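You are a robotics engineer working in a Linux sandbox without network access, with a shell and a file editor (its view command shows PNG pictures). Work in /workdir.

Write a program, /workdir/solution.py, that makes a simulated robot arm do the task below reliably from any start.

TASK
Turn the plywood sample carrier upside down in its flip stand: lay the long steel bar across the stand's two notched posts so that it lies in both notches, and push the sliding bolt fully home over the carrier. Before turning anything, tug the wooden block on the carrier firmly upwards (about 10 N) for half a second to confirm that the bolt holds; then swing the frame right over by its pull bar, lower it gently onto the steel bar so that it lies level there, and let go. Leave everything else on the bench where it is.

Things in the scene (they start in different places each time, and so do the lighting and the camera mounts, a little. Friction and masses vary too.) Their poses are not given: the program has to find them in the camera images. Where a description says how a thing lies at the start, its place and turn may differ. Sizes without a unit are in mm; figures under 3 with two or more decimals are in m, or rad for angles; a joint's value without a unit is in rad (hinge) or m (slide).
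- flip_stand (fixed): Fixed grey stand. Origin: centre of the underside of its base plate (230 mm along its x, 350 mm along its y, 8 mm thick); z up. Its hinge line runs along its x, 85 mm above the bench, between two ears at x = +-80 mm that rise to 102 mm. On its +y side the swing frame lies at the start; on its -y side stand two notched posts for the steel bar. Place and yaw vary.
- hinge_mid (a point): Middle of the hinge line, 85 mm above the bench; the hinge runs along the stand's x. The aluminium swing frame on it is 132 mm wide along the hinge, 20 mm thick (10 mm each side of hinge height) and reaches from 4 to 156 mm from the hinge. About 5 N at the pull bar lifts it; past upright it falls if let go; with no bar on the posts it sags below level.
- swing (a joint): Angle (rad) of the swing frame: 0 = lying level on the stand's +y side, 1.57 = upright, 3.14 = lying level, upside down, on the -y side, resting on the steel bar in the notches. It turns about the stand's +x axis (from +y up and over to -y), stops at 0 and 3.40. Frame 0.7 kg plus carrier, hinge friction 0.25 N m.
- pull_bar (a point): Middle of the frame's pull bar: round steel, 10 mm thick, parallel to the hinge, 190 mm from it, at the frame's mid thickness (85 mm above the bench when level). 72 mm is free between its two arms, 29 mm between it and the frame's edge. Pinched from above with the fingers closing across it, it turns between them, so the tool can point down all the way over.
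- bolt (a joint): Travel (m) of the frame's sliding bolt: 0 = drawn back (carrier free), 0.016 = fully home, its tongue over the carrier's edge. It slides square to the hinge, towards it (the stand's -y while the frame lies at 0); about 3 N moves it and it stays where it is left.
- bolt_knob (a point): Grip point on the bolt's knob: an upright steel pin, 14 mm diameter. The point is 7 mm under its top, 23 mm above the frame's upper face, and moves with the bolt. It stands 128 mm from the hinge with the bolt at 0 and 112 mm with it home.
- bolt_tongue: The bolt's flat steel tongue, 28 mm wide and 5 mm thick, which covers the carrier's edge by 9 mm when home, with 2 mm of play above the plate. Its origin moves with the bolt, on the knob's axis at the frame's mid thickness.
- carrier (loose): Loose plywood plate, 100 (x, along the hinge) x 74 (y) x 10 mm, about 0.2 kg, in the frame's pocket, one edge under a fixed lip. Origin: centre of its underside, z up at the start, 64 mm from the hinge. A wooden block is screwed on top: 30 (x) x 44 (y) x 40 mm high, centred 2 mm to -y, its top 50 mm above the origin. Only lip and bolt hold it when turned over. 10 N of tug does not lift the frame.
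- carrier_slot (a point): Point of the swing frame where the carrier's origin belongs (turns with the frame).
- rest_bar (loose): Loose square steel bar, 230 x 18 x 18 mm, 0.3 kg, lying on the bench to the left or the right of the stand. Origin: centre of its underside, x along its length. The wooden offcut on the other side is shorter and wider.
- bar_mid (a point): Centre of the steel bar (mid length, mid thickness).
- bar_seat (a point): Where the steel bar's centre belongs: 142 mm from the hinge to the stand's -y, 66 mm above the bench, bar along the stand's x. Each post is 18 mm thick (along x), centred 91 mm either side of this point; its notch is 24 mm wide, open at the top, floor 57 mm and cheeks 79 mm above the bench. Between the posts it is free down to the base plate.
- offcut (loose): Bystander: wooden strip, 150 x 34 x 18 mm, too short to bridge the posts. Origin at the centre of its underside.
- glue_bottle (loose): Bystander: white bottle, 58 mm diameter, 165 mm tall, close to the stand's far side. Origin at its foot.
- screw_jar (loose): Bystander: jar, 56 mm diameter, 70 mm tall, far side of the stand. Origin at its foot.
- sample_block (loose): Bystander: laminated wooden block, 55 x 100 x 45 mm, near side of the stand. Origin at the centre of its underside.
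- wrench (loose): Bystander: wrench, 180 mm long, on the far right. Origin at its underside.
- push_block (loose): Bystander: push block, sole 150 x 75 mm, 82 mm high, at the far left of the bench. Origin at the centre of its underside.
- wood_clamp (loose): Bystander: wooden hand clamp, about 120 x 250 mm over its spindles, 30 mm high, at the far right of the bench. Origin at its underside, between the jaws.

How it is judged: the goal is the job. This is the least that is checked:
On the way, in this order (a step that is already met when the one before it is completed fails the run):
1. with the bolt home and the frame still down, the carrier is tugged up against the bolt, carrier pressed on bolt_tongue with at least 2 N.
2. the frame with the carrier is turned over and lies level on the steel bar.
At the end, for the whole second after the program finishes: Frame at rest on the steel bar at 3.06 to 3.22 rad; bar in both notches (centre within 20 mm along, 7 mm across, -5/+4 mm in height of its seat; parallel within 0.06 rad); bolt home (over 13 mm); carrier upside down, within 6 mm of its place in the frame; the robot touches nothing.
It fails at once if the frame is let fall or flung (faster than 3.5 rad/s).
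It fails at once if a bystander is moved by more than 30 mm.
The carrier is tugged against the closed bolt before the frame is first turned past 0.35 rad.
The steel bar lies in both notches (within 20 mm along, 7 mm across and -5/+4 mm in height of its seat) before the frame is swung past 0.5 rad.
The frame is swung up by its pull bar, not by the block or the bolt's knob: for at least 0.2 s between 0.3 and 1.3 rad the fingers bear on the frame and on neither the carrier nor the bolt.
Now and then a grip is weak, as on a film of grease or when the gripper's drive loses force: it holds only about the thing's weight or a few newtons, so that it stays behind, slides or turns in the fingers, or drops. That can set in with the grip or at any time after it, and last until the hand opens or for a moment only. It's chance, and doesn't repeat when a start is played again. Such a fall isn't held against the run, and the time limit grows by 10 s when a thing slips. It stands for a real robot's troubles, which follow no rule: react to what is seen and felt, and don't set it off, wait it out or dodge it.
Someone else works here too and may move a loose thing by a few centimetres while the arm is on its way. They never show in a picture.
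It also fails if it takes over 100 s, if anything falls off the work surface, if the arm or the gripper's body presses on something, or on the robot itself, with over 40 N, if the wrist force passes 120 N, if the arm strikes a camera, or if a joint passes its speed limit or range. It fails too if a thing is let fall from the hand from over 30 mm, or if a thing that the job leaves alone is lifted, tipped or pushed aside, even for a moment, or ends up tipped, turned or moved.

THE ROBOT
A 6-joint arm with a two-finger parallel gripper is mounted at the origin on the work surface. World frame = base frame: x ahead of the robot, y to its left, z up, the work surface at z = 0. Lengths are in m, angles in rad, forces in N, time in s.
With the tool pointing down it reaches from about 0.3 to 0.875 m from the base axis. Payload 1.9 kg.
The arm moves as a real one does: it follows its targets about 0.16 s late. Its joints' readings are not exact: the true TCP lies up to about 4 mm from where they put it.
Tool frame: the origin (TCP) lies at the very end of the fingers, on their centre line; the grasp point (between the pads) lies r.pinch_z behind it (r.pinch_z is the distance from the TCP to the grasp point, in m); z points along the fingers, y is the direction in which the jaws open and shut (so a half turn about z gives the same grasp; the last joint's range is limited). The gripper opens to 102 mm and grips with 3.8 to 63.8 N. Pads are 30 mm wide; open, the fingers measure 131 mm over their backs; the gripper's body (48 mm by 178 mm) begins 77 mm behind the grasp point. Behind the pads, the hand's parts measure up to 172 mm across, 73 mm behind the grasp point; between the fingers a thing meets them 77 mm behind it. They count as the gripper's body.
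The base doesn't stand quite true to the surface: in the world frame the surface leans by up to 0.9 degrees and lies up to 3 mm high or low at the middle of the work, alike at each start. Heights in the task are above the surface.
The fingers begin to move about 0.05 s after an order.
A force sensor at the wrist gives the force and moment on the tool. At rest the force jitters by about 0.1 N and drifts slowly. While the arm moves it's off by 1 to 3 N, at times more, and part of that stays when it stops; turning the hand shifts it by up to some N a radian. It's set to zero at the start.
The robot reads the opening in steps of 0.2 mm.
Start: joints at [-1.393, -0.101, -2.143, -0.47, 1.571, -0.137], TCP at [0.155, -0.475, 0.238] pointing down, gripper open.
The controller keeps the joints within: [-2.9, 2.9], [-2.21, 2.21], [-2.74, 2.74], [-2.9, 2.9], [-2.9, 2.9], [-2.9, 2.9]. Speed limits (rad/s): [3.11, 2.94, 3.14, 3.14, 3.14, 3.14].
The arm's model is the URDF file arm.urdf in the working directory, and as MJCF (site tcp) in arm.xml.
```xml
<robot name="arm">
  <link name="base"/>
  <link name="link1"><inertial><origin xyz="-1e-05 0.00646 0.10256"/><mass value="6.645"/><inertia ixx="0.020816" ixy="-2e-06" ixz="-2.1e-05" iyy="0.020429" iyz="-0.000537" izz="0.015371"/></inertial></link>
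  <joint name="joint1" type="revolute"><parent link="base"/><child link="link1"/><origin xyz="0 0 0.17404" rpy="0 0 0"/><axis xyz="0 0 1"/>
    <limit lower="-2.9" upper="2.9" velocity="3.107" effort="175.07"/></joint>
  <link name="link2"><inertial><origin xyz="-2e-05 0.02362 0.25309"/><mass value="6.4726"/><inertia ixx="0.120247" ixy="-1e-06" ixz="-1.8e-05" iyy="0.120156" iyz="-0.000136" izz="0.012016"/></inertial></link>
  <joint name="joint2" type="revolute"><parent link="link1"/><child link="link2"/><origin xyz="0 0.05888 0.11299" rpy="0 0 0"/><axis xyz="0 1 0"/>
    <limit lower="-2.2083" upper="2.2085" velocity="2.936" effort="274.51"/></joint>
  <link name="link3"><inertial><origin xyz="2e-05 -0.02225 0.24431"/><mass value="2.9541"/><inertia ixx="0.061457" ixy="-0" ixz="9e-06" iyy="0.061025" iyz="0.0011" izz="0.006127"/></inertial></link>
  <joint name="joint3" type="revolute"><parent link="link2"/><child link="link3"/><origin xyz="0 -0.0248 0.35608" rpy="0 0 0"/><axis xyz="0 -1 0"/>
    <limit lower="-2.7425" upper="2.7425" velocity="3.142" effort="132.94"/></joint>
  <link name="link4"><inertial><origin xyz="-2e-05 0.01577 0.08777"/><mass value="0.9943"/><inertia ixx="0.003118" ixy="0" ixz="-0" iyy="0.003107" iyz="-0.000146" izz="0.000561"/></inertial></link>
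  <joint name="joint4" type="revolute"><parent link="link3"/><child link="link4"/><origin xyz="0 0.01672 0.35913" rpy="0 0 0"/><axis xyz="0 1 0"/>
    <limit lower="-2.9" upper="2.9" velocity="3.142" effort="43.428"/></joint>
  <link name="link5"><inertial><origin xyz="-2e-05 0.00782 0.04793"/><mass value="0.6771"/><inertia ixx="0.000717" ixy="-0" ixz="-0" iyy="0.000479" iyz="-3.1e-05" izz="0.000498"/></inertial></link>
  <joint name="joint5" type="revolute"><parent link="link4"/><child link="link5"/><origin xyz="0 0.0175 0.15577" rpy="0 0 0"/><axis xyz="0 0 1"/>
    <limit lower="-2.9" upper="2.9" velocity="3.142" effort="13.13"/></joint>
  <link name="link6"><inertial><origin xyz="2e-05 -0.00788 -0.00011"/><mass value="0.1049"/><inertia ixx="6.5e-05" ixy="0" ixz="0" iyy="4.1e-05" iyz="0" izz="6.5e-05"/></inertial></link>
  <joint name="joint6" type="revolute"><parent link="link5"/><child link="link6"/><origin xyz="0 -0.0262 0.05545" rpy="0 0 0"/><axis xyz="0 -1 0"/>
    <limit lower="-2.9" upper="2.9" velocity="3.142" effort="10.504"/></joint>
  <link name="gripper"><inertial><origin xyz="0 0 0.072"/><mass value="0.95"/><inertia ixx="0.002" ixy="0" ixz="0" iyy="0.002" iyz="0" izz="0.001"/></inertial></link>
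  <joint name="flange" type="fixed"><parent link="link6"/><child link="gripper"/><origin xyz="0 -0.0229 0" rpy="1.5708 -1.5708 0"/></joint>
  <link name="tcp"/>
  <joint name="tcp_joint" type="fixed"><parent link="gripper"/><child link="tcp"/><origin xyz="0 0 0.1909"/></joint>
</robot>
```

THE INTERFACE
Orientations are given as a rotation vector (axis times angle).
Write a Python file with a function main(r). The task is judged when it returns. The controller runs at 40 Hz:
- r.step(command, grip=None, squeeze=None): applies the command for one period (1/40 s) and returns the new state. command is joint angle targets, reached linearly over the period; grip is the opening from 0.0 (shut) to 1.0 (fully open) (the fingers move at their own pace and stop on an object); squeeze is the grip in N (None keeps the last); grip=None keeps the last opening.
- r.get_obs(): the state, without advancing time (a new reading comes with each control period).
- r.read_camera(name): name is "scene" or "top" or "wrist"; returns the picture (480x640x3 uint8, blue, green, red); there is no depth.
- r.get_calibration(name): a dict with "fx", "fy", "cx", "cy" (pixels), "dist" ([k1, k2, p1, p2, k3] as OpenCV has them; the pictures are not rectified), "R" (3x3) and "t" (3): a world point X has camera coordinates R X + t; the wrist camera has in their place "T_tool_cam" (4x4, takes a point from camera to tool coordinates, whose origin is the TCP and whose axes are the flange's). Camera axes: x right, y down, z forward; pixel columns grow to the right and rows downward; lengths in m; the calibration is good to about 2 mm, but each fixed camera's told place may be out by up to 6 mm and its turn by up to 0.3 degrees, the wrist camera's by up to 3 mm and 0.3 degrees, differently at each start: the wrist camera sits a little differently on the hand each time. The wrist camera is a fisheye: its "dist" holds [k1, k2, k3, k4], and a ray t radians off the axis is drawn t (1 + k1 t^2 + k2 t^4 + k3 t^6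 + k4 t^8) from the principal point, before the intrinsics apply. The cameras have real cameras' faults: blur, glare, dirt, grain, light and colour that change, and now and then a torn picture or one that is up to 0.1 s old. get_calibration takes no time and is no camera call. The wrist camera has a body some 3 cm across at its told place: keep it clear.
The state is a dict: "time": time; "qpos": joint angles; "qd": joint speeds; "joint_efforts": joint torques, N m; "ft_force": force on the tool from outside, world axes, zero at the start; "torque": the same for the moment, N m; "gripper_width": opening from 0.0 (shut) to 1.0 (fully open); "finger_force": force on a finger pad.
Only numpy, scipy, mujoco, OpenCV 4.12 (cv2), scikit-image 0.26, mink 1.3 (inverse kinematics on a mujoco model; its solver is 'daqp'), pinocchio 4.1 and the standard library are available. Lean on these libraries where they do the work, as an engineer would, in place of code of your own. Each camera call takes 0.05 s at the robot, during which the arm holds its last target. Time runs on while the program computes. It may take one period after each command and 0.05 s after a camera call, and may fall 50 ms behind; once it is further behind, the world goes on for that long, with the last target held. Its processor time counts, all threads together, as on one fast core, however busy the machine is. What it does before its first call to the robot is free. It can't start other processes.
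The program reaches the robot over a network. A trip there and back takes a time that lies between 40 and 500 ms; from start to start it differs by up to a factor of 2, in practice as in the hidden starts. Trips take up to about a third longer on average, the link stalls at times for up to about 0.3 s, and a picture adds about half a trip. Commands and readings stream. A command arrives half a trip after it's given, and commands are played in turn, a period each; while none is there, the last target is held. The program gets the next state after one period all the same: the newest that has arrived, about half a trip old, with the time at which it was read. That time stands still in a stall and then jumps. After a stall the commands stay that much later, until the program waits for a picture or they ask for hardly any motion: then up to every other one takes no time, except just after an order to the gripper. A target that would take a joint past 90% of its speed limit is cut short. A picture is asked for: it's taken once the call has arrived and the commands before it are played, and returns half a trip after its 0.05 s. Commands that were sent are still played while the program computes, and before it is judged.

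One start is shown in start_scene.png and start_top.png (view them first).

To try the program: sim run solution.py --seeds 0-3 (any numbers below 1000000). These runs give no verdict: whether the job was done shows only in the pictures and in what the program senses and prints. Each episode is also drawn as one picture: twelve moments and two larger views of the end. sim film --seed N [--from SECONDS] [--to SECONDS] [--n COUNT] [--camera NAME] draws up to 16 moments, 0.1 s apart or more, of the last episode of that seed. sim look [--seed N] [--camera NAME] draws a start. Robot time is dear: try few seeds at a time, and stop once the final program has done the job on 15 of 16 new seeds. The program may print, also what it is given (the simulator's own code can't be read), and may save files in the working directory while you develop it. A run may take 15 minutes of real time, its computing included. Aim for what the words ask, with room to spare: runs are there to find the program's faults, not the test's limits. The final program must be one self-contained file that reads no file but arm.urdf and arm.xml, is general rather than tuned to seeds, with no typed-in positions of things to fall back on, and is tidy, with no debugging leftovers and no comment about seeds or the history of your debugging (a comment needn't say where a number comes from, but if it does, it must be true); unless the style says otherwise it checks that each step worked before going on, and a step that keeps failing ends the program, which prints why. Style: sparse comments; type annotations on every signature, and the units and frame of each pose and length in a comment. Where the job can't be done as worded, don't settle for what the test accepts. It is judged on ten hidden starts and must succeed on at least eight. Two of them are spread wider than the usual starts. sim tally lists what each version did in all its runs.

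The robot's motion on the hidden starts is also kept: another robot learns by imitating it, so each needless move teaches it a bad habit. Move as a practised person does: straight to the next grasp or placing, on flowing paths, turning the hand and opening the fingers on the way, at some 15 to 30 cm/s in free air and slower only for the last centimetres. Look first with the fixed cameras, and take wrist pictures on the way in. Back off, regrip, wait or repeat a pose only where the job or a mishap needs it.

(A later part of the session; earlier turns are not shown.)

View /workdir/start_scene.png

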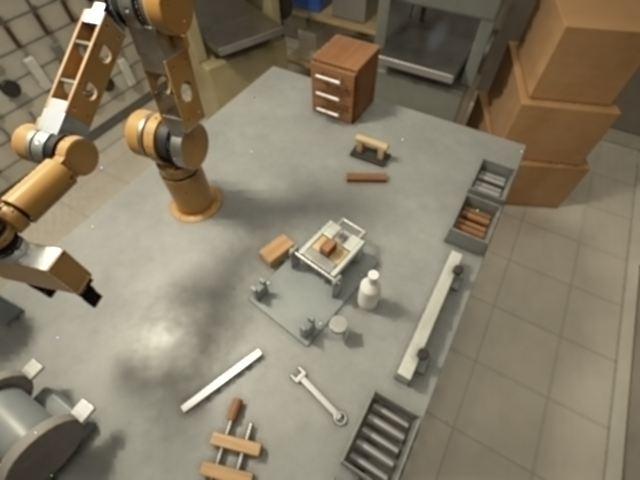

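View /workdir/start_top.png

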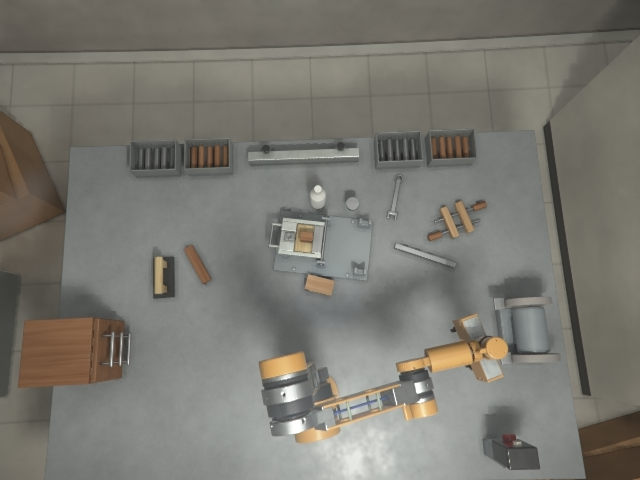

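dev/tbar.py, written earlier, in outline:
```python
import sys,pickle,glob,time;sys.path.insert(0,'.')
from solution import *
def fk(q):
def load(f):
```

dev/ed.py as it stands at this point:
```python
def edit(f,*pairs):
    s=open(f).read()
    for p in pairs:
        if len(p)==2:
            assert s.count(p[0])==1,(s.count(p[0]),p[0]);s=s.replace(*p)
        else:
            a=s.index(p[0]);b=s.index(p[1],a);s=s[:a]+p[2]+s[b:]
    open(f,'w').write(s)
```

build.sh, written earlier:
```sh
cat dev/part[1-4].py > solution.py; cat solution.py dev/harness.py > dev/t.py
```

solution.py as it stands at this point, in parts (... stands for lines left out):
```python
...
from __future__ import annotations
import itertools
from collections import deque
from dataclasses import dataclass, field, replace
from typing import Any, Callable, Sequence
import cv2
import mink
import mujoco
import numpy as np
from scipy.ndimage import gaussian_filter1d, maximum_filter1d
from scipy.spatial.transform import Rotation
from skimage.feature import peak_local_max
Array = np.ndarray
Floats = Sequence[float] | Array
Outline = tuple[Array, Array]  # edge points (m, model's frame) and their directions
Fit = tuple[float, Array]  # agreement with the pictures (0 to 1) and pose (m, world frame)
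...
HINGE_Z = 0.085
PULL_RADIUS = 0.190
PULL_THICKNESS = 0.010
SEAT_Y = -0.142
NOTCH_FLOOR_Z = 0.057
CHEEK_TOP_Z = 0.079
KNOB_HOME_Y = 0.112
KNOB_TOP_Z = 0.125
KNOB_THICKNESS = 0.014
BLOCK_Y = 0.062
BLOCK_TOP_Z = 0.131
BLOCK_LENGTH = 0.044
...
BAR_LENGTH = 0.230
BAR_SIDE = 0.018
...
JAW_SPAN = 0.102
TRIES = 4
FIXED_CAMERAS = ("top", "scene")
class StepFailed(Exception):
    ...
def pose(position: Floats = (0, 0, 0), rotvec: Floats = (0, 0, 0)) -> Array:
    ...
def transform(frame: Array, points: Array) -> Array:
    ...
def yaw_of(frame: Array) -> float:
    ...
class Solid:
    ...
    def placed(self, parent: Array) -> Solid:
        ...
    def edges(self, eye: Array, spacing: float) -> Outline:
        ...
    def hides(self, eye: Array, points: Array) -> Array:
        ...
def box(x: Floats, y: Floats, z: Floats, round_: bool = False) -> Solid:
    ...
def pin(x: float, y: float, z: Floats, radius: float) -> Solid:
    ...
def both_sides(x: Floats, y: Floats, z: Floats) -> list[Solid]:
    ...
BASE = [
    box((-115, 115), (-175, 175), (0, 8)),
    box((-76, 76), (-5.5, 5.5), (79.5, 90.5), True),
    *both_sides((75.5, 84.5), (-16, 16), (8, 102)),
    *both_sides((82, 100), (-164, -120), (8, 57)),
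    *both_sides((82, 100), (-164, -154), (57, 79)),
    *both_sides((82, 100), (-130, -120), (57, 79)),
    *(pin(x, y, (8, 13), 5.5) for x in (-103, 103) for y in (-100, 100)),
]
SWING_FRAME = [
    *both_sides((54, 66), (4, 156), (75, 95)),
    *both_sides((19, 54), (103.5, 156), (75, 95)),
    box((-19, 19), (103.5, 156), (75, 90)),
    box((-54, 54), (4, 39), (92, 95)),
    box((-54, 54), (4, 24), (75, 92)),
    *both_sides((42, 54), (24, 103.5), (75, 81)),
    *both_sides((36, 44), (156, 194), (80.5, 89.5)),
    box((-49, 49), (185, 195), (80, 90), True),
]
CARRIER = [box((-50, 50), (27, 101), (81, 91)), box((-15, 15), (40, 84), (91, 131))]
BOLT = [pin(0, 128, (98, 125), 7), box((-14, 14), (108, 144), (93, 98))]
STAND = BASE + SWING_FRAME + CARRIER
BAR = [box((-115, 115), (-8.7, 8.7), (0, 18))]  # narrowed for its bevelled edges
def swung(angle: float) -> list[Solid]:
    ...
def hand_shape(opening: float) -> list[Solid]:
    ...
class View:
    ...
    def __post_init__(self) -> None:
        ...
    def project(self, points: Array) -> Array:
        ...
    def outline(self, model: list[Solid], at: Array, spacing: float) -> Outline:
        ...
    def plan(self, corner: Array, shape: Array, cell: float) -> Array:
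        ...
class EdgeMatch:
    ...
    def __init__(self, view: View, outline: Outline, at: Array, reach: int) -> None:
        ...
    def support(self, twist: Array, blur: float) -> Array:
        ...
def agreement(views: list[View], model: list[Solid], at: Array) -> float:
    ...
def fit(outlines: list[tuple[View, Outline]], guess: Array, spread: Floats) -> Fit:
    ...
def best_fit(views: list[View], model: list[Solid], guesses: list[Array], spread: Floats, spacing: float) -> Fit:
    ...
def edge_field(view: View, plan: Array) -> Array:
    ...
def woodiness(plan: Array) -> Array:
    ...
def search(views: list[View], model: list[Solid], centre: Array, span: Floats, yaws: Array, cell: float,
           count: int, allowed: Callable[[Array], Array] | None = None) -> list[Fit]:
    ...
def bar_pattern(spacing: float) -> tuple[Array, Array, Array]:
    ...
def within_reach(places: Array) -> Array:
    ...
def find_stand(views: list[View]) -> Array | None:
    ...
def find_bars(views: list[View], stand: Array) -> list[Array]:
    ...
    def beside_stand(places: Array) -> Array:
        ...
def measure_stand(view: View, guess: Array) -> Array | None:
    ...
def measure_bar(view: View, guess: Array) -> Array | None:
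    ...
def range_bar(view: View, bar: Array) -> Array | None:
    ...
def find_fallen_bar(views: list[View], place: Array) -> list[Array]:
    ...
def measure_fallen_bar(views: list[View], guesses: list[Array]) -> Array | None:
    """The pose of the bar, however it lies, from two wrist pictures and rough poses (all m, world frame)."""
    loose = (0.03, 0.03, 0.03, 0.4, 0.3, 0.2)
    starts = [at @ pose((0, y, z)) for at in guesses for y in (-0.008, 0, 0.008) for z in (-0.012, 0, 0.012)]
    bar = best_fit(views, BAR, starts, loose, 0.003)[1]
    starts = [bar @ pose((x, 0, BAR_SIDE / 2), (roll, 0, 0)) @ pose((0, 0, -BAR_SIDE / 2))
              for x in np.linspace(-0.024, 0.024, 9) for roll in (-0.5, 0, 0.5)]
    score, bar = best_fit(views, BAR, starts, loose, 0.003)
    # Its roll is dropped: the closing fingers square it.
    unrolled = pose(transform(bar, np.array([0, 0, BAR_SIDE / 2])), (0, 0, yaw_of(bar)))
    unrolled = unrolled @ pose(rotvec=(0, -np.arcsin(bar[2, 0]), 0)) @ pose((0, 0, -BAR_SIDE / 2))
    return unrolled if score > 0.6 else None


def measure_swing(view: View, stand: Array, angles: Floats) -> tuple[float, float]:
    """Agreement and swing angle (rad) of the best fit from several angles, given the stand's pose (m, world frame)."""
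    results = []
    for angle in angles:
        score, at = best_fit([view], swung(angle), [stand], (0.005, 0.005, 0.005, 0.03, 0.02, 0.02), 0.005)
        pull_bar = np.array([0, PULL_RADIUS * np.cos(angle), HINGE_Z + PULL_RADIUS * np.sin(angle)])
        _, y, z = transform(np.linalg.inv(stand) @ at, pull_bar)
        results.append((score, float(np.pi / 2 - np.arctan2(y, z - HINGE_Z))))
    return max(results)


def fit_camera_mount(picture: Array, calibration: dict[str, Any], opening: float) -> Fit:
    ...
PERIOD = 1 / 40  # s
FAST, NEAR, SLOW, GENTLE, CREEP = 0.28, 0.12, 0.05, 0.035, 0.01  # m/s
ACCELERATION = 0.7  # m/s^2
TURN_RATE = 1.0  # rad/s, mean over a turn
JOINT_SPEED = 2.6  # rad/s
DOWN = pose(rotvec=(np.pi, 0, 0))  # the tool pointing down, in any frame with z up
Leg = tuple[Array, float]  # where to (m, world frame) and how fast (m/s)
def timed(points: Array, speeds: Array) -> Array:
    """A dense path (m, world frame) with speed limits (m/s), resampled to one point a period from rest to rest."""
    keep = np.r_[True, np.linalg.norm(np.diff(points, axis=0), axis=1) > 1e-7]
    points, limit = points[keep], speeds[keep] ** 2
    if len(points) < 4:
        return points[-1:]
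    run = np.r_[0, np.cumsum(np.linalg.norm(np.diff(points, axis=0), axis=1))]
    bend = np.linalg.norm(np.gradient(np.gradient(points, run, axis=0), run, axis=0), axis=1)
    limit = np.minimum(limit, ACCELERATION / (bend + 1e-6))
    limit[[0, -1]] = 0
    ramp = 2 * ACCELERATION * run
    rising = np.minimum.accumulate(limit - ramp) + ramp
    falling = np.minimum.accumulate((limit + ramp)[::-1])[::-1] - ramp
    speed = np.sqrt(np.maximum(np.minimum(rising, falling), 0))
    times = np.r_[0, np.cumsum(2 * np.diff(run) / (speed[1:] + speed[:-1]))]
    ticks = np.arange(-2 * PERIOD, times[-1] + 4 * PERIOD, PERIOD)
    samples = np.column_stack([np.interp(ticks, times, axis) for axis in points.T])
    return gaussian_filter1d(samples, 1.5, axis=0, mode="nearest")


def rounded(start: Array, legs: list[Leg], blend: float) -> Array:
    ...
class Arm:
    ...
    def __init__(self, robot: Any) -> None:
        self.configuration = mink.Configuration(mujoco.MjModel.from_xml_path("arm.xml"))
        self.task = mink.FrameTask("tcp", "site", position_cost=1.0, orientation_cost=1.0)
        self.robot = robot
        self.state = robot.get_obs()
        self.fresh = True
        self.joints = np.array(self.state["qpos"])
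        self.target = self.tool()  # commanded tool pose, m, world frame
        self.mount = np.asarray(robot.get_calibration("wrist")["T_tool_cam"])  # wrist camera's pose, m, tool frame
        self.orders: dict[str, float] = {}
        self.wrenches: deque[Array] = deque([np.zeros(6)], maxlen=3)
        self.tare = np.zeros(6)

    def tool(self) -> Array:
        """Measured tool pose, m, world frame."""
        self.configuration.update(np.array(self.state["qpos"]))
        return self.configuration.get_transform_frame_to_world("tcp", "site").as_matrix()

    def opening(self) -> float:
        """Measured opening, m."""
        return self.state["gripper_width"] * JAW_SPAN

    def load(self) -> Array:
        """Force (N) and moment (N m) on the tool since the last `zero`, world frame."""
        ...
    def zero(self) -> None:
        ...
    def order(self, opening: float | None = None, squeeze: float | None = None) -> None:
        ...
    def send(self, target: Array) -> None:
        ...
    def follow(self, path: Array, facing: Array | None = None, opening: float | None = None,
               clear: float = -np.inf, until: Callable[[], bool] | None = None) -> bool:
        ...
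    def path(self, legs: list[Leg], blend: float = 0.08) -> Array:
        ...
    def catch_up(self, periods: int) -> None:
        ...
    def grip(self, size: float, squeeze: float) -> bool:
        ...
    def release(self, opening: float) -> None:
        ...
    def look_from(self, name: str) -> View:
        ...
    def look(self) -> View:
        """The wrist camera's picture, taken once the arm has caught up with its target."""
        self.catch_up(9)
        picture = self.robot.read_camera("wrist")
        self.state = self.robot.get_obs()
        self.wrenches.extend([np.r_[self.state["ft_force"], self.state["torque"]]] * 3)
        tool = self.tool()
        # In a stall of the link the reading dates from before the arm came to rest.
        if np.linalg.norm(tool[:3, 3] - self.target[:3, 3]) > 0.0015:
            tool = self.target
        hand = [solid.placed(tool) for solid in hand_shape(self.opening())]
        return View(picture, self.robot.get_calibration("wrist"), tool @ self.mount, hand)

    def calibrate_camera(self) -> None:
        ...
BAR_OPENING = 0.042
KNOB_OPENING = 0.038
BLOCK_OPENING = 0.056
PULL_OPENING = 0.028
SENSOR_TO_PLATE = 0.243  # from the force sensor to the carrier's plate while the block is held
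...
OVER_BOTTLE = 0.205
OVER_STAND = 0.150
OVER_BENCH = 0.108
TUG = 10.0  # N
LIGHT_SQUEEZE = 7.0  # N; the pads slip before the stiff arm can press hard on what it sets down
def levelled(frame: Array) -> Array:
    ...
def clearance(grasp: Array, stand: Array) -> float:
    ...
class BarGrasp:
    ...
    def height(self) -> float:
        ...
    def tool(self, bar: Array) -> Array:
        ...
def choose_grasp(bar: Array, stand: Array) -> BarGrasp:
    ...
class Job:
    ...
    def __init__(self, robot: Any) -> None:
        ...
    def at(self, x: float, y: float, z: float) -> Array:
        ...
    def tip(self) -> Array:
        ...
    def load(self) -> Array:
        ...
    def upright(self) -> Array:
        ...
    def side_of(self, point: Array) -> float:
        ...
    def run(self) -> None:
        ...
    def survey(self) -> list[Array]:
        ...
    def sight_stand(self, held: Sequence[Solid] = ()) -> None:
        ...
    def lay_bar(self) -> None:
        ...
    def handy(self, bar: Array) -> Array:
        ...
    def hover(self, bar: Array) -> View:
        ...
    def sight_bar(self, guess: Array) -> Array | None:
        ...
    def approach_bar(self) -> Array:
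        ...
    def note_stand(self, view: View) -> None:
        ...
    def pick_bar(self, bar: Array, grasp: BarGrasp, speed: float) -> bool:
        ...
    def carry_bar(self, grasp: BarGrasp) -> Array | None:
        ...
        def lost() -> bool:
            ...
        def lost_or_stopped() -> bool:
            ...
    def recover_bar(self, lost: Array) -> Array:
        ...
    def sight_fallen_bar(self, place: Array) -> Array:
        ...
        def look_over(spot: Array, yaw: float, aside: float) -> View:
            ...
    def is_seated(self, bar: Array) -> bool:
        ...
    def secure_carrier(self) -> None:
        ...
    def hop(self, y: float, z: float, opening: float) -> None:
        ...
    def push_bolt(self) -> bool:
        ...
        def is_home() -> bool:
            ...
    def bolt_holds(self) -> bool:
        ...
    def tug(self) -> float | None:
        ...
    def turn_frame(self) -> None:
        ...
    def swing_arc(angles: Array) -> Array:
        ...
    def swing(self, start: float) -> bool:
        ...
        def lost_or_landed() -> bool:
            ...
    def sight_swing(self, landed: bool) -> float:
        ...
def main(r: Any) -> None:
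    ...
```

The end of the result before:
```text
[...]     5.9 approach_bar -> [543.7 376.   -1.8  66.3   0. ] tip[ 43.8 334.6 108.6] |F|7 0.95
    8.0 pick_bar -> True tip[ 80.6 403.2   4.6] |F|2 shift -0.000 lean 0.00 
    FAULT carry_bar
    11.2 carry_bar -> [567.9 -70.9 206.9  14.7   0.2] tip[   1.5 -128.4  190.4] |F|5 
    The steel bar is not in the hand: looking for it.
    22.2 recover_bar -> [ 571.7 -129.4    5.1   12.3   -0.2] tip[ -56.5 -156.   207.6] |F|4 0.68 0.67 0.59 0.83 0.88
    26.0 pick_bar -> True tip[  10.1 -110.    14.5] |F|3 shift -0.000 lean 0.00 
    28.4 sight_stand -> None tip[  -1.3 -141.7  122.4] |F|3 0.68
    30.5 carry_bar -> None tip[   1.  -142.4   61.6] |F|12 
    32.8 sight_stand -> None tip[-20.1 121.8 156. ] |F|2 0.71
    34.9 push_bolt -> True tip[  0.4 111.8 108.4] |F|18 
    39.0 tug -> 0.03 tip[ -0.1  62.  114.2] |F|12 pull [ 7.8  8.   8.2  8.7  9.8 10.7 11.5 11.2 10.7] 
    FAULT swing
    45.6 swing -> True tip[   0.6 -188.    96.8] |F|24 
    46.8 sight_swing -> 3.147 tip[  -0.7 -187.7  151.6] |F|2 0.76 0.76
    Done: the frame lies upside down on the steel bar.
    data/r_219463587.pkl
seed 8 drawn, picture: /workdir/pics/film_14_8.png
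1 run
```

```bash
cd /workdir; cat > dev/tfall.py <<'E'
import sys;sys.path.insert(0,'dev')
from tbar import *
V,log,pics,marks=load('data/r_219399933.pkl');S=marks[-1][2];print([(n,i) for n,i,_ in marks])
Q=np.array([l[0] for l in log]);dq=abs(np.diff(Q,axis=0))*40;print(dq.max(0),dq.argmax(0));qd=abs(np.array([l[3]['qd'] for l in log]));print(qd.max(0),qd.argmax(0))
for n,i,s in marks:print(n,s[:3,3]*1e3,np.degrees(s[2,:2]))
out=[]
for v in V[1:6]:
    sc,T=best_fit([v],STAND,[S@pose((x,y,0)) for x in(-.005,0,.005) for y in(-.005,0,.005)],(0.01, 0.01, 0.01, 0.02, 0.02, 0.05),.005)
    print(v.i,round(sc,2),T[:3,3]*1e3,np.degrees(T[2,:2]),(fk(log[v.i-1][0])-v.tool)[:3,3]*1e3)
    out.append(draw(v,STAND,T,0,0,640,370,1.5,.008))
cv2.imwrite('pics/a.png',np.vstack([np.hstack(out[:2]),np.hstack(out[2:4])]))
E
python3 dev/tfall.py
```

View /workdir/pics/a.png

```text
[('approach_bar', 0), ('survey', 0), ('pick_bar', 186), ('carry_bar', 261), ('recover_bar', 359), ('pick_bar', 504), ('carry_bar', 641), ('sight_stand', 754), ('sight_stand', 904), ('push_bolt', 913), ('tug', 1067), ('swing', 1291), ('sight_swing', 1356), ('swing', 1445), ('sight_swing', 1699)]
[0.82 2.3  0.52 2.29 0.05 1.37] [ 475  659  669  659 1184  330]
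[0.76 2.21 0.45 2.08 0.45 1.33] [  82  672  729  671 1442  335]
approach_bar [0. 0. 0.] [0. 0.]
survey [0. 0. 0.] [0. 0.]
pick_bar [500.  50.   0.] [0. 0.]
carry_bar [500.  50.   0.] [0. 0.]
recover_bar [500.  50.   0.] [0. 0.]
pick_bar [500.54  57.52  -2.38] [-1.2 -0.2]
carry_bar [500.54  57.52  -2.38] [-1.2 -0.2]
sight_stand [500.54  57.52  -2.38] [-1.2 -0.2]
sight_stand [510.64  59.8    2.6 ] [ 0.03 -0.07]
push_bolt [501.54  56.22  -0.52] [-1.2  -0.53]
tug [501.54  56.22  -0.52] [-1.2  -0.53]
swing [501.54  56.22  -0.52] [-1.2  -0.53]
sight_swing [501.54  56.22  -0.52] [-1.2  -0.53]
swing [501.54  56.22  -0.52] [-1.2  -0.53]
sight_swing [501.54  56.22  -0.52] [-1.2  -0.53]
408 0.7 [500.56  57.54  -2.4 ] [-1.18 -0.19] [-0.29  0.41  0.26]
458 0.71 [500.36  56.25  -3.1 ] [-1.1  -0.84] [-0.33  0.16  0.19]
504 0.7 [502.65  57.02  -0.5 ] [-0.98 -0.46] [-0.13  0.41  0.11]
763 0.57 [504.98  55.46   3.94] [-0.85 -0.52] [ 4.04 -1.27  2.67]
913 0.69 [501.43  56.24  -0.56] [-1.21 -0.52] [-0.3   1.08 -0.41]
```

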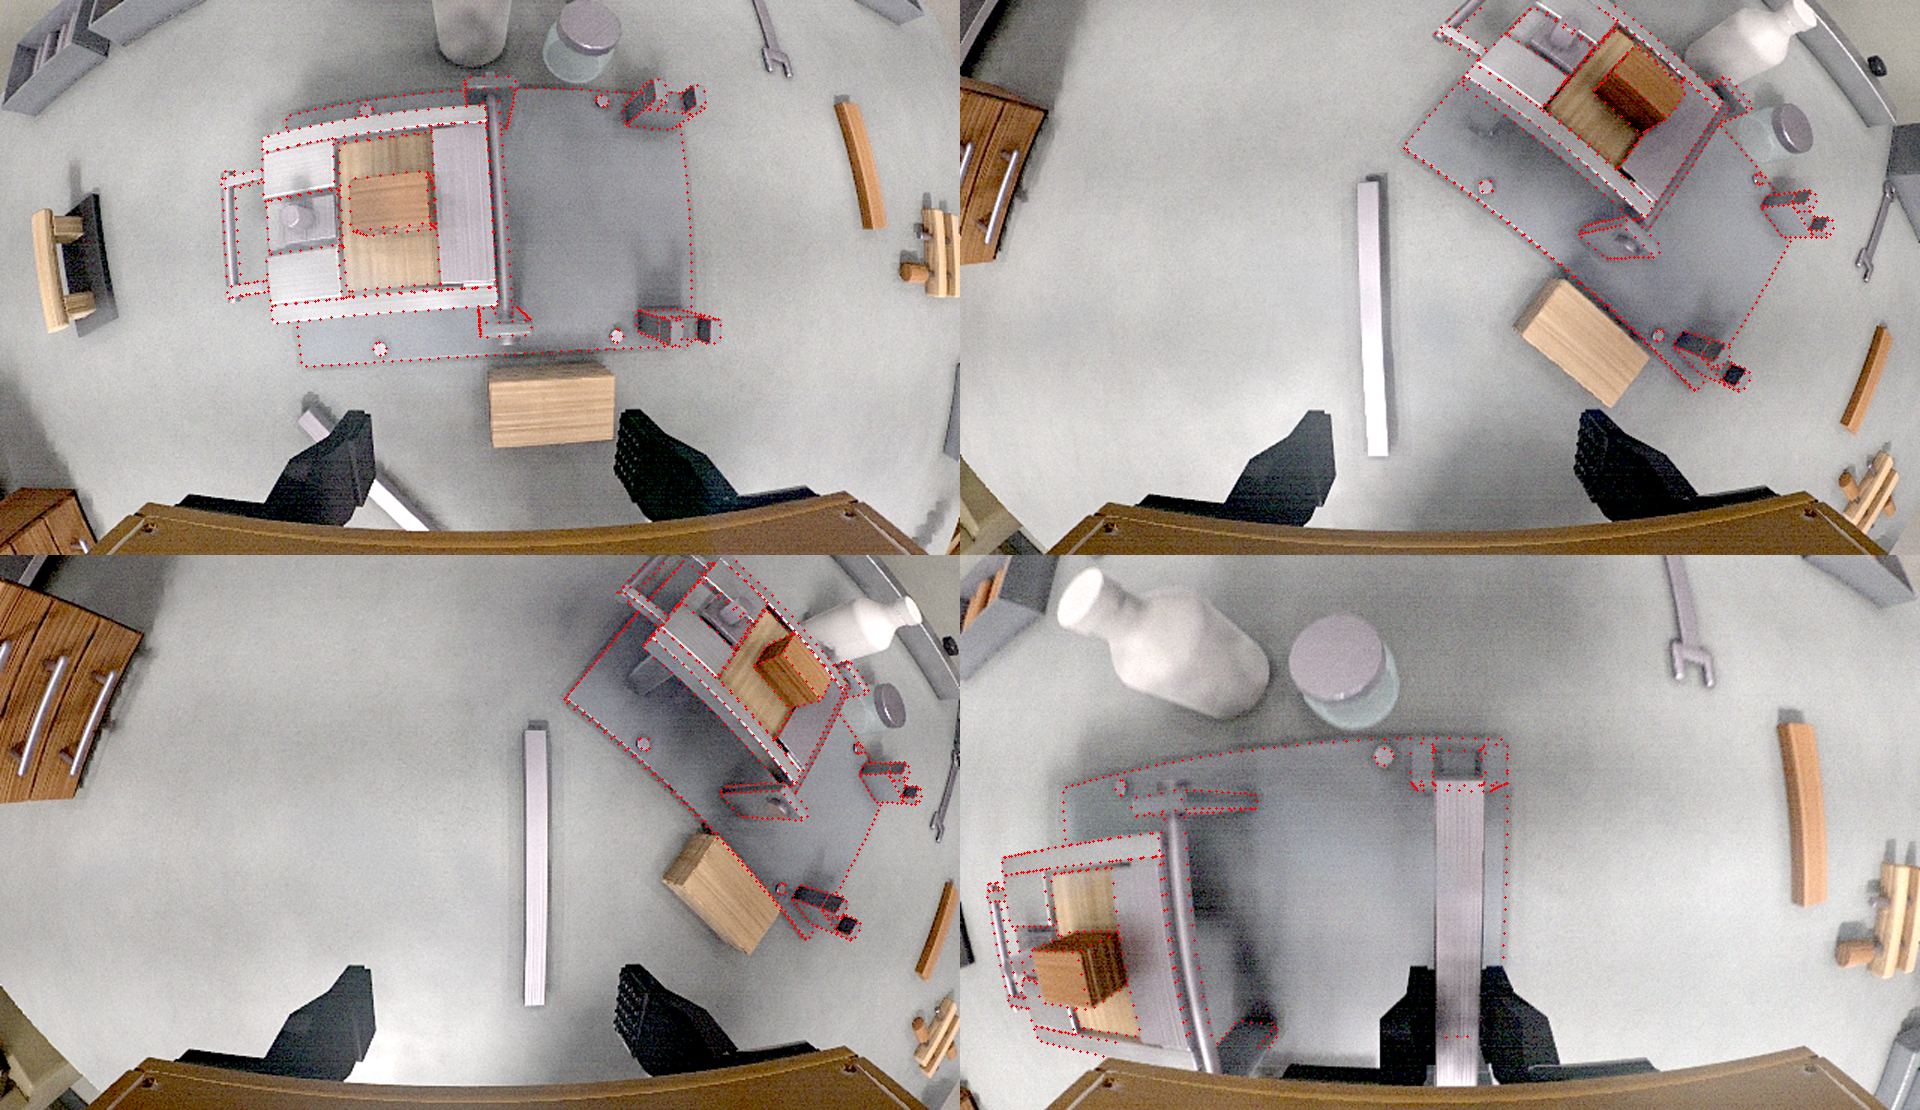

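```bash
cd /workdir; cat > dev/tsettle.py <<'E'
import sys;sys.path.insert(0,'dev')
from tbar import *
for f in sorted(glob.glob('data/r_*')):
    log,pics,marks=pickle.load(open(f,'rb'));r=[]
    for n,im,c,o,i in pics:
        if n=='wrist' and i:
            T=fk(o['qpos']);r.append('%.1f/%.0f/%.2f'%(np.linalg.norm((fk(log[i-1][0])-T)[:3,3])*1e3,np.linalg.norm((fk(o['qpos']+o['qd']*.01)-T)[:3,3])*1e5,o['time']-log[i-1][3]['time']))
    print(f,*r)
log,pics,marks=pickle.load(open('data/r_219399933.pkl','rb'))
for i in list(range(505,690,6))+list(range(744,772,2)):print(i,round(log[i][3]['time'],2),fk(log[i][0])[:3,3]*1e3,fk(log[i][3]['qpos'])[:3,3]*1e3,log[i][0],log[i][3]['ft_force'])
E
python3 dev/tsettle.py
```

```text
data/r_217471526.pkl 1.2/3/0.24 0.6/2/0.25 1.1/2/0.20 1.1/2/0.35
data/r_217474430.pkl 1.9/2/0.18 1.9/10/0.17 1.1/2/0.17 0.9/2/0.18
data/r_218456042.pkl 1.7/3/0.22 0.1/2/0.22
data/r_218500986.pkl 1.8/1/0.22 1.7/2/0.23 1.0/3/0.27 1.0/3/0.32 0.8/4/0.25 0.9/2/0.23
data/r_218574849.pkl 1.9/5/0.22 1.3/8/0.27 1.3/1/0.22 0.9/4/0.27
data/r_218984299.pkl 1.1/2/0.20 0.6/6/0.19 1.2/4/0.20 1.1/3/0.20
data/r_218985454.pkl 1.9/4/0.21 2.1/3/0.23 1.1/2/0.27 0.9/3/0.22
data/r_219024937.pkl 1.8/5/0.22 2.1/2/0.22 1.0/3/0.21 0.8/6/0.21
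data/r_219233547.pkl 2.0/4/0.18 0.5/3/0.17 0.8/4/0.17 0.5/2/0.18 0.4/2/0.19
data/r_219283507.pkl 1.1/2/0.25 0.5/5/0.27 0.8/2/0.28 1.7/8/0.26 1.1/4/0.27 0.9/1/0.27
data/r_219399933.pkl 1.9/5/0.19 0.6/2/0.19 0.4/5/0.22 0.4/2/0.18 5.0/35/0.17 1.2/2/0.20 1.5/4/0.19 0.8/8/0.25
data/r_219463587.pkl 0.8/7/0.29 1.1/3/0.27 0.3/2/0.38 0.7/1/0.19 0.5/5/0.24 1.2/2/0.18 0.8/4/0.18
505 22.82 [218.81 205.26 204.9 ] [219.02 204.94 204.96] [ 0.52 -0.86 -2.64 -0.21  1.57 -0.04] [-3.24 -1.72 -0.19]
511 22.97 [220.76 204.42 199.43] [218.93 205.11 204.99] [ 0.52 -0.85 -2.65 -0.23  1.57 -0.04] [-3.29 -1.61 -0.01]
517 23.1 [227.76 201.43 179.87] [219.97 205.69 204.95] [ 0.5  -0.8  -2.7  -0.33  1.57 -0.06] [-3.49 -1.71  0.71]
523 23.26 [242.95 198.87 150.57] [224.32 204.59 194.03] [ 0.47 -0.65 -2.74 -0.52  1.57 -0.09] [-2.96 -2.    0.14]
529 23.42 [267.1  202.43 121.72] [235.5  201.58 169.18] [ 0.44 -0.39 -2.74 -0.77  1.57 -0.12] [-4.2  -2.18 -0.76]
535 23.56 [280.74 204.03  95.93] [255.35 202.53 143.94] [ 0.43 -0.19 -2.74 -0.97  1.57 -0.13] [-2.3  -1.88  1.38]
541 23.72 [287.71 204.47  74.51] [274.05 204.03 110.7 ] [ 0.42 -0.04 -2.74 -1.12  1.57 -0.14] [-3.9  -1.98 -0.39]
547 23.87 [290.96 204.75  51.71] [284.03 204.82  86.95] [ 0.42  0.12 -2.74 -1.28  1.57 -0.14] [-3.78 -0.95  0.71]
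553 24.02 [290.58 204.42  30.41] [290.95 205.9   67.18] [ 0.42  0.27 -2.74 -1.43  1.57 -0.15] [-1.72 -1.    0.08]
559 24.16 [289.76 203.84  23.39] [292.46 205.93  45.2 ] [ 0.42  0.32 -2.74 -1.48  1.57 -0.15] [-2.95 -1.86  0.62]
565 24.31 [289.35 203.55  21.58] [289.39 204.24  25.9 ] [ 0.42  0.33 -2.74 -1.49  1.57 -0.15] [-3.12 -1.61 -0.31]
571 24.47 [288.94 203.27  19.8 ] [290.12 204.36  22.35] [ 0.42  0.35 -2.74 -1.5   1.57 -0.15] [-3.49 -1.76 -0.21]
577 24.62 [288.54 202.99  18.02] [291.76 204.84  22.92] [ 0.42  0.36 -2.74 -1.51  1.57 -0.15] [-3.13 -1.34  0.35]
583 24.76 [288.16 202.72  16.24] [291.21 204.36  20.81] [ 0.42  0.37 -2.74 -1.52  1.57 -0.15] [-3.54 -1.82  0.15]
589 24.91 [287.8  202.47  14.45] [290.48 203.85  18.46] [ 0.42  0.38 -2.74 -1.53  1.57 -0.15] [-2.8  -1.68  0.14]
595 25.06 [287.47 202.23  12.64] [290.   203.52  16.5 ] [ 0.42  0.39 -2.74 -1.55  1.57 -0.15] [-3.08 -1.4   0.24]
601 25.21 [287.15 202.01  10.82] [289.61 203.25  14.63] [ 0.42  0.41 -2.74 -1.56  1.57 -0.15] [-3.03 -1.45  0.45]
607 25.37 [286.83 201.78   9.01] [289.23 202.99  12.66] [ 0.42  0.42 -2.74 -1.57  1.57 -0.15] [-3.12 -1.55  0.46]
613 25.52 [286.49 201.55   7.22] [288.88 202.75  10.8 ] [ 0.42  0.43 -2.74 -1.59  1.57 -0.15] [-2.86 -1.79 -0.04]
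619 25.67 [286.19 201.33   5.71] [288.54 202.51   8.97] [ 0.42  0.44 -2.74 -1.6   1.57 -0.15] [-3.07 -1.81  0.04]
625 25.82 [286.17 201.32   5.6 ] [288.15 202.24   7.16] [ 0.42  0.45 -2.74 -1.6   1.57 -0.15] [-2.92 -1.64  0.39]
631 25.95 [286.17 201.32   5.6 ] [287.8  202.03   6.11] [ 0.42  0.45 -2.74 -1.6   1.57 -0.15] [-3.24 -1.73  0.05]
637 26.11 [286.17 201.32   5.6 ] [288.01 202.13   6.26] [ 0.42  0.45 -2.74 -1.6   1.57 -0.15] [-3.27 -1.81  0.09]
643 26.27 [286.26 201.38   6.05] [288.08 202.09   6.31] [ 0.42  0.44 -2.74 -1.59  1.57 -0.15] [-2.6  -1.37 -0.48]
649 26.41 [287.92 202.55  15.69] [288.08 202.09   6.31] [ 0.42  0.37 -2.74 -1.52  1.57 -0.15] [-2.59 -1.33 -0.32]
655 26.57 [289.62 203.76  45.74] [287.58 201.86   6.35] [ 0.42  0.16 -2.74 -1.3   1.57 -0.15] [-3.01 -1.79 -3.72]
661 26.72 [282.71 198.91  91.59] [286.95 201.58  13.51] [ 0.42 -0.17 -2.74 -0.98  1.57 -0.16] [-3.26 -1.35 -4.81]
667 26.85 [267.96 188.3  129.07] [288.17 202.12  37.11] [ 0.4  -0.47 -2.74 -0.69  1.57 -0.17] [-3.29 -2.57 -4.  ]
673 27.02 [267.74 180.18 163.33] [284.65 199.64  88.13] [ 0.38 -0.63 -2.69 -0.48  1.57 -0.18] [-1.95 -0.86 -3.91]
679 27.16 [279.26 166.59 188.44] [273.61 191.22 127.52] [ 0.33 -0.68 -2.63 -0.37  1.57 -0.2 ] [-1.99 -0.65 -1.1 ]
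685 27.32 [298.79 143.55 202.12] [258.4  176.7  146.62] [ 0.24 -0.67 -2.59 -0.33  1.57 -0.22] [-5.97 -2.2  -4.47]
744 28.79 [491.54 -83.78 129.61] [473.21 -75.51 162.28] [-0.31  0.13 -2.29 -0.85  1.57 -0.22] [-2.71 -0.44 -4.29]
746 28.84 [491.54 -83.78 125.54] [475.43 -77.64 156.01] [-0.31  0.14 -2.3  -0.87  1.57 -0.22] [-1.42 -0.83 -2.8 ]
748 28.89 [491.54 -83.78 123.21] [476.75 -78.8  148.77] [-0.31  0.15 -2.3  -0.88  1.57 -0.22] [-2.02 -0.4  -2.87]
750 28.93 [491.54 -83.78 122.3 ] [477.05 -79.17 141.93] [-0.31  0.15 -2.3  -0.88  1.57 -0.22] [-2.84  0.51 -3.82]
752 28.98 [491.54 -83.78 122.1 ] [476.73 -79.18 133.4 ] [-0.31  0.15 -2.3  -0.88  1.57 -0.22] [-2.85 -0.02 -4.05]
754 29.04 [491.54 -83.78 122.09] [476.01 -78.96 124.22] [-0.31  0.15 -2.3  -0.88  1.57 -0.22] [-3.4  -0.23 -5.02]
756 29.08 [491.54 -83.78 122.09] [475.51 -78.8  118.78] [-0.31  0.15 -2.3  -0.88  1.57 -0.22] [-3.13  0.03 -4.92]
758 29.14 [491.54 -83.78 122.09] [475.05 -78.65 113.19] [-0.31  0.15 -2.3  -0.88  1.57 -0.22] [-3.51  0.03 -5.43]
760 29.18 [491.54 -83.78 122.09] [475.7  -78.86 111.37] [-0.31  0.15 -2.3  -0.88  1.57 -0.22] [-2.79 -0.39 -5.02]
762 29.24 [491.54 -83.78 122.09] [478.38 -79.66 111.92] [-0.31  0.15 -2.3  -0.88  1.57 -0.22] [-3.26 -0.5  -4.75]
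764 29.48 [491.57 -83.78 122.02] [488.7  -82.89 120.48] [-0.31  0.15 -2.3  -0.88  1.57 -0.22] [-2.46 -0.53 -3.19]
766 29.52 [491.76 -83.73 121.48] [489.39 -83.1  121.06] [-0.31  0.15 -2.3  -0.88  1.57 -0.22] [-2.51 -0.26 -3.18]
768 29.57 [492.38 -83.57 119.78] [489.82 -83.23 121.37] [-0.31  0.16 -2.3  -0.89  1.57 -0.22] [-2.46 -0.23 -3.55]
770 29.62 [493.57 -83.26 116.53] [490.29 -83.38 121.59] [-0.3   0.17 -2.3  -0.9   1.57 -0.22] [-2.31 -0.37 -3.76]
```

```bash
cd /workdir; python3 - <<'E'
import sys;sys.path.insert(0,'dev')
from ed import edit
edit('solution.py',
("        self.configuration = mink.Configuration(","        self.robot = robot",'''        model = mujoco.MjModel.from_xml_path("arm.xml")
        model.jnt_range += (0.05, -0.05)  # rad of room for overshoot
        self.configuration = mink.Configuration(model)
        # At a joint's limit the hand tilts rather than miss its place.
        self.task = mink.FrameTask("tcp", "site", position_cost=1.0, orientation_cost=0.03)
'''),
("    def tool(self) -> Array:","    def opening",'''    def tool(self, ahead: float = 0.0) -> Array:
        """Measured tool pose (m, world frame), carried on for `ahead` s at the measured joint speeds."""
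        self.configuration.update(np.array(self.state["qpos"]) + ahead * np.array(self.state["qd"]))
        return self.configuration.get_transform_frame_to_world("tcp", "site").as_matrix()

'''),
("        \"\"\"The wrist camera's picture, taken","        hand = [solid",'''        """The wrist camera's picture, taken once the arm has come to rest."""
        for periods in (9, 4, 4, 4):
            self.catch_up(periods)
            asked = self.state["time"]
            picture = self.robot.read_camera("wrist")
            self.state = self.robot.get_obs()
            tool = self.tool()
            if self.state["time"] > asked and np.linalg.norm((self.tool(0.1) - tool)[:3, 3]) < 0.0012:
                break
        self.wrenches.extend([np.r_[self.state["ft_force"], self.state["torque"]]] * 3)
'''),
("    limit[[0, -1]] = 0\n","    # Close to the base the joints must turn much faster for the same tool speed.\n    limit = np.minimum(limit, np.interp(np.linalg.norm(points[:, :2], axis=1), (0.3, 0.42), (NEAR, FAST)) ** 2)\n    limit[[0, -1]] = 0\n"),
("    # Its roll is dropped","def measure_swing",'''    if score < 0.6:
        return None
    # Its roll is dropped: the closing fingers square it.
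    middle, slope = pose(transform(bar, np.array([0, 0, BAR_SIDE / 2])), (0, 0, yaw_of(bar))), -np.arcsin(bar[2, 0])
    to_origin = pose((0, 0, -BAR_SIDE / 2))
    ranged = range_bar(views[-1], middle @ to_origin) if abs(slope) < 0.03 else None
    return middle @ pose(rotvec=(0, slope, 0)) @ to_origin if ranged is None else ranged


'''),
)
E
sh dev/build.sh; for s in 11-12 18-19 50 56; do sim run dev/t.py --seeds $s | grep -v drawn; done
```

```text
seed 11: ran (32.01 s, 0.98 s of it while the program computed)
  peaks (forces smoothed over 0.04 s; joint_speed as a share of its limit): {'wrist_N': 17.86, 'joint_speed': 0.59}
  printed:
    0.0 survey -> [ 424.  -460.     0.    51.6    0. ] tip[-275.9 -484.2  238.1] |F|0 0.86
    4.6 approach_bar -> [ 432.5 -455.5   -4.2   52.2    0. ] tip[ -45.7 -429.8  108.1] |F|3 0.84
    6.6 pick_bar -> True tip[ -21.6 -370.5    2.3] |F|3 shift -0.000 lean 0.00 
    9.5 sight_stand -> None tip[  -9.7 -154.1  124.2] |F|4 0.69
    11.9 carry_bar -> None tip[   1.2 -142.2   59.3] |F|14 
    14.3 sight_stand -> None tip[-20.7 121.7 155.2] |F|3 0.71
    16.6 push_bolt -> True tip[  0.1 111.6 108.6] |F|17 
    21.3 tug -> 0.041 tip[ -0.3  61.9 113.9] |F|11 pull [ 8.1  8.2  8.5  8.9  9.1  9.3  9.6  9.7 10.2] 
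    29.2 swing -> True tip[  -0.2 -189.8   66.7] |F|18 
    30.7 sight_swing -> 3.148 tip[  -1.9 -190.1  150.9] |F|1 0.80 0.80
    Done: the frame lies upside down on the steel bar.
    data/r_219847712.pkl
seed 12: ran (31.15 s, 1.02 s of it while the program computed)
  peaks (forces smoothed over 0.04 s; joint_speed as a share of its limit): {'wrist_N': 21.79, 'joint_speed': 0.32}
  printed:
    0.0 survey -> [ 544.  -396.     0.    96.3    0. ] tip[-306.4 -599.7  238.1] |F|0 0.89
    4.1 approach_bar -> [ 545.8 -393.8   -4.1  -83.     0. ] tip[  31.2 -376.   109. ] |F|2 0.80
    6.2 pick_bar -> True tip[  52.5 -424.2    2.3] |F|5 shift -0.000 lean 0.00 
    8.9 sight_stand -> None tip[  -5.1 -149.8  122.8] |F|4 0.65
    11.3 carry_bar -> None tip[   1.1 -142.1   59.6] |F|13 
    13.7 sight_stand -> None tip[-20.4 123.  157.4] |F|4 0.74
    15.9 push_bolt -> True tip[ -0.  111.9 108.9] |F|22 
    20.5 tug -> 0.035 tip[ -0.3  61.9 113.8] |F|10 pull [ 8.5  8.7  8.8  9.   9.1  9.1  9.3  9.4 10. ] 
    28.2 swing -> True tip[  -0.3 -189.6   68.7] |F|21 
    29.8 sight_swing -> 3.137 tip[  -2.  -189.6  152. ] |F|1 0.78 0.78
    Done: the frame lies upside down on the steel bar.
    data/r_219845532.pkl
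2 run
seed 18: ran (29.66 s, 1.07 s of it while the program computed)
  peaks (forces smoothed over 0.04 s; joint_speed as a share of its limit): {'wrist_N': 19.86, 'joint_speed': 0.24}; upsets: ['rest_bar was moved 35 mm at 2.9 s']
  printed:
    0.0 survey -> [ 448.  -412.     0.    99.7    0. ] tip[-242.  -620.9  238.1] |F|0 0.86
    3.7 approach_bar -> [ 478.6 -394.6   -3.2  -79.4    0. ] tip[ -16.  -414.3  109. ] |F|2 0.79
    5.7 pick_bar -> True tip[  34.7 -434.2    3.2] |F|5 shift -0.000 lean 0.00 
    8.4 sight_stand -> None tip[  -4.9 -141.3  126.5] |F|3 0.72
    10.5 carry_bar -> None tip[   1.4 -142.1   63.3] |F|16 
    12.8 sight_stand -> None tip[-19.9 121.3 156.5] |F|3 0.73
    14.9 push_bolt -> True tip[ -0.2 111.3 109.1] |F|18 
    19.1 tug -> 0.033 tip[ -0.4  61.9 113.9] |F|10 pull [8.1 8.5 8.8 9.  9.1 9.3 9.4 9.6 9.8] 
    26.9 swing -> True tip[  -0.6 -190.    65.8] |F|21 
    28.3 sight_swing -> 3.14 tip[  -2.5 -190.3  150.6] |F|1 0.78 0.78
    Done: the frame lies upside down on the steel bar.
    data/r_219883472.pkl
seed 19: ran (36.57 s, 1.07 s of it while the program computed)
  peaks (forces smoothed over 0.04 s; joint_speed as a share of its limit): {'wrist_N': 20.89, 'joint_speed': 0.3}
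  printed:
    0.0 survey -> [ 508.  -272.     0.   120.3    0. ] tip[-292.1 -570.5  238.1] |F|0 0.86
    4.1 approach_bar -> [ 504.8 -274.7   -3.2  -58.     0. ] tip[  19.8 -304.9  108.8] |F|2 0.86
    6.1 pick_bar -> True tip[  47.6 -353.     3.2] |F|2 shift -0.000 lean 0.00 
    8.5 sight_stand -> None tip[  -3.6 -147.8  123.5] |F|3 0.67
    10.7 carry_bar -> None tip[   1.1 -142.1   61.2] |F|13 
    13.0 sight_stand -> None tip[-20.9 121.6 156.9] |F|2 0.74
    15.1 push_bolt -> True tip[  0.1 111.6 108.8] |F|20 
    19.5 tug -> None tip[ -0.1  61.9 117.9] |F|8 pull [2.  1.8 1.8 1.9 2.  1.9 2.  1.9 1.7] 
    The block slid in the fingers: gripping it again.
    22.6 tug -> None tip[ -0.1  62.  118. ] |F|1 pull [1.  1.2 1.1 1.  1.2 1.2 1.2 1.1 1.1] 
    The block slid in the fingers: gripping it again.
    26.1 tug -> 0.034 tip[ -0.1  61.9 113.8] |F|11 pull [ 7.3  7.8  8.4  8.7 10.1 10.5 11.1 10.5  9.9] 
    33.9 swing -> True tip[  -0.  -190.    66.7] |F|19 
    35.2 sight_swing -> 3.145 tip[  -1.6 -189.9  150.5] |F|1 0.79 0.79
    Done: the frame lies upside down on the steel bar.
    data/r_219896208.pkl
2 run
seed 50: ran (34.01 s, 1.09 s of it while the program computed)
  peaks (forces smoothed over 0.04 s; joint_speed as a share of its limit): {'wrist_N': 23.63, 'joint_speed': 0.31}
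  printed:
    0.0 survey -> [460. 372.   0. 165.   0.] tip[-555.7 -398.9  238.1] |F|0 0.85
    6.6 approach_bar -> [462.5 387.5  -0.  -14.1   0. ] tip[-38.5 325.1 109.7] |F|3 0.96 0.62
    8.7 pick_bar -> True tip[ 15.5 306.1   7. ] |F|3 shift -0.000 lean 0.00 
    12.4 sight_stand -> None tip[   2.2 -143.4  123.7] |F|5 0.58
    14.6 carry_bar -> None tip[   0.7 -142.4   62.2] |F|11 
    17.0 sight_stand -> None tip[-20.1 121.1 157.4] |F|4 0.67
    19.4 push_bolt -> True tip[  0.4 111.6 108.4] |F|19 
    23.5 tug -> 0.036 tip[ -0.2  62.  114.2] |F|11 pull [ 7.8  8.   8.3  8.6  9.5 10.  10.9 10.5 10.1] 
    31.2 swing -> True tip[   0.3 -190.    69.9] |F|26 
    32.6 sight_swing -> 3.139 tip[  -1.4 -189.5  153.1] |F|2 0.72 0.72
    Done: the frame lies upside down on the steel bar.
    data/r_219936774.pkl
1 run
seed 56: ran (30.77 s, 1.07 s of it while the program computed)
  peaks (forces smoothed over 0.04 s; joint_speed as a share of its limit): {'wrist_N': 18.56, 'joint_speed': 0.2}
  printed:
    0.0 survey -> [ 632.  -340.     0.   158.1    0. ] tip[-439.2 -418.5  238.1] |F|0 0.87
    4.4 approach_bar -> [ 629.1 -337.3   -4.2  -23.     0. ] tip[  -0.1 -306.6  108.9] |F|3 0.92
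    6.4 pick_bar -> True tip[  46.7 -328.7    2.3] |F|2 shift -0.000 lean 0.00 
    8.9 sight_stand -> None tip[   2.8 -146.1  125.7] |F|3 0.70
    11.1 carry_bar -> None tip[   1.2 -142.5   63.5] |F|14 
    13.5 sight_stand -> None tip[-20.5 120.8 156.5] |F|3 0.75
    15.7 push_bolt -> True tip[  0.2 111.4 108.3] |F|17 
    19.8 tug -> 0.036 tip[ -0.2  62.  114. ] |F|11 pull [ 7.9  8.1  8.4  8.6  9.5 10.7 11.  10.5 10.4] 
    27.9 swing -> True tip[   0.2 -190.    67.5] |F|21 
    29.4 sight_swing -> 3.145 tip[  -1.5 -190.   151.7] |F|2 0.72 0.72
    Done: the frame lies upside down on the steel bar.
    data/r_219972019.pkl
1 run
```

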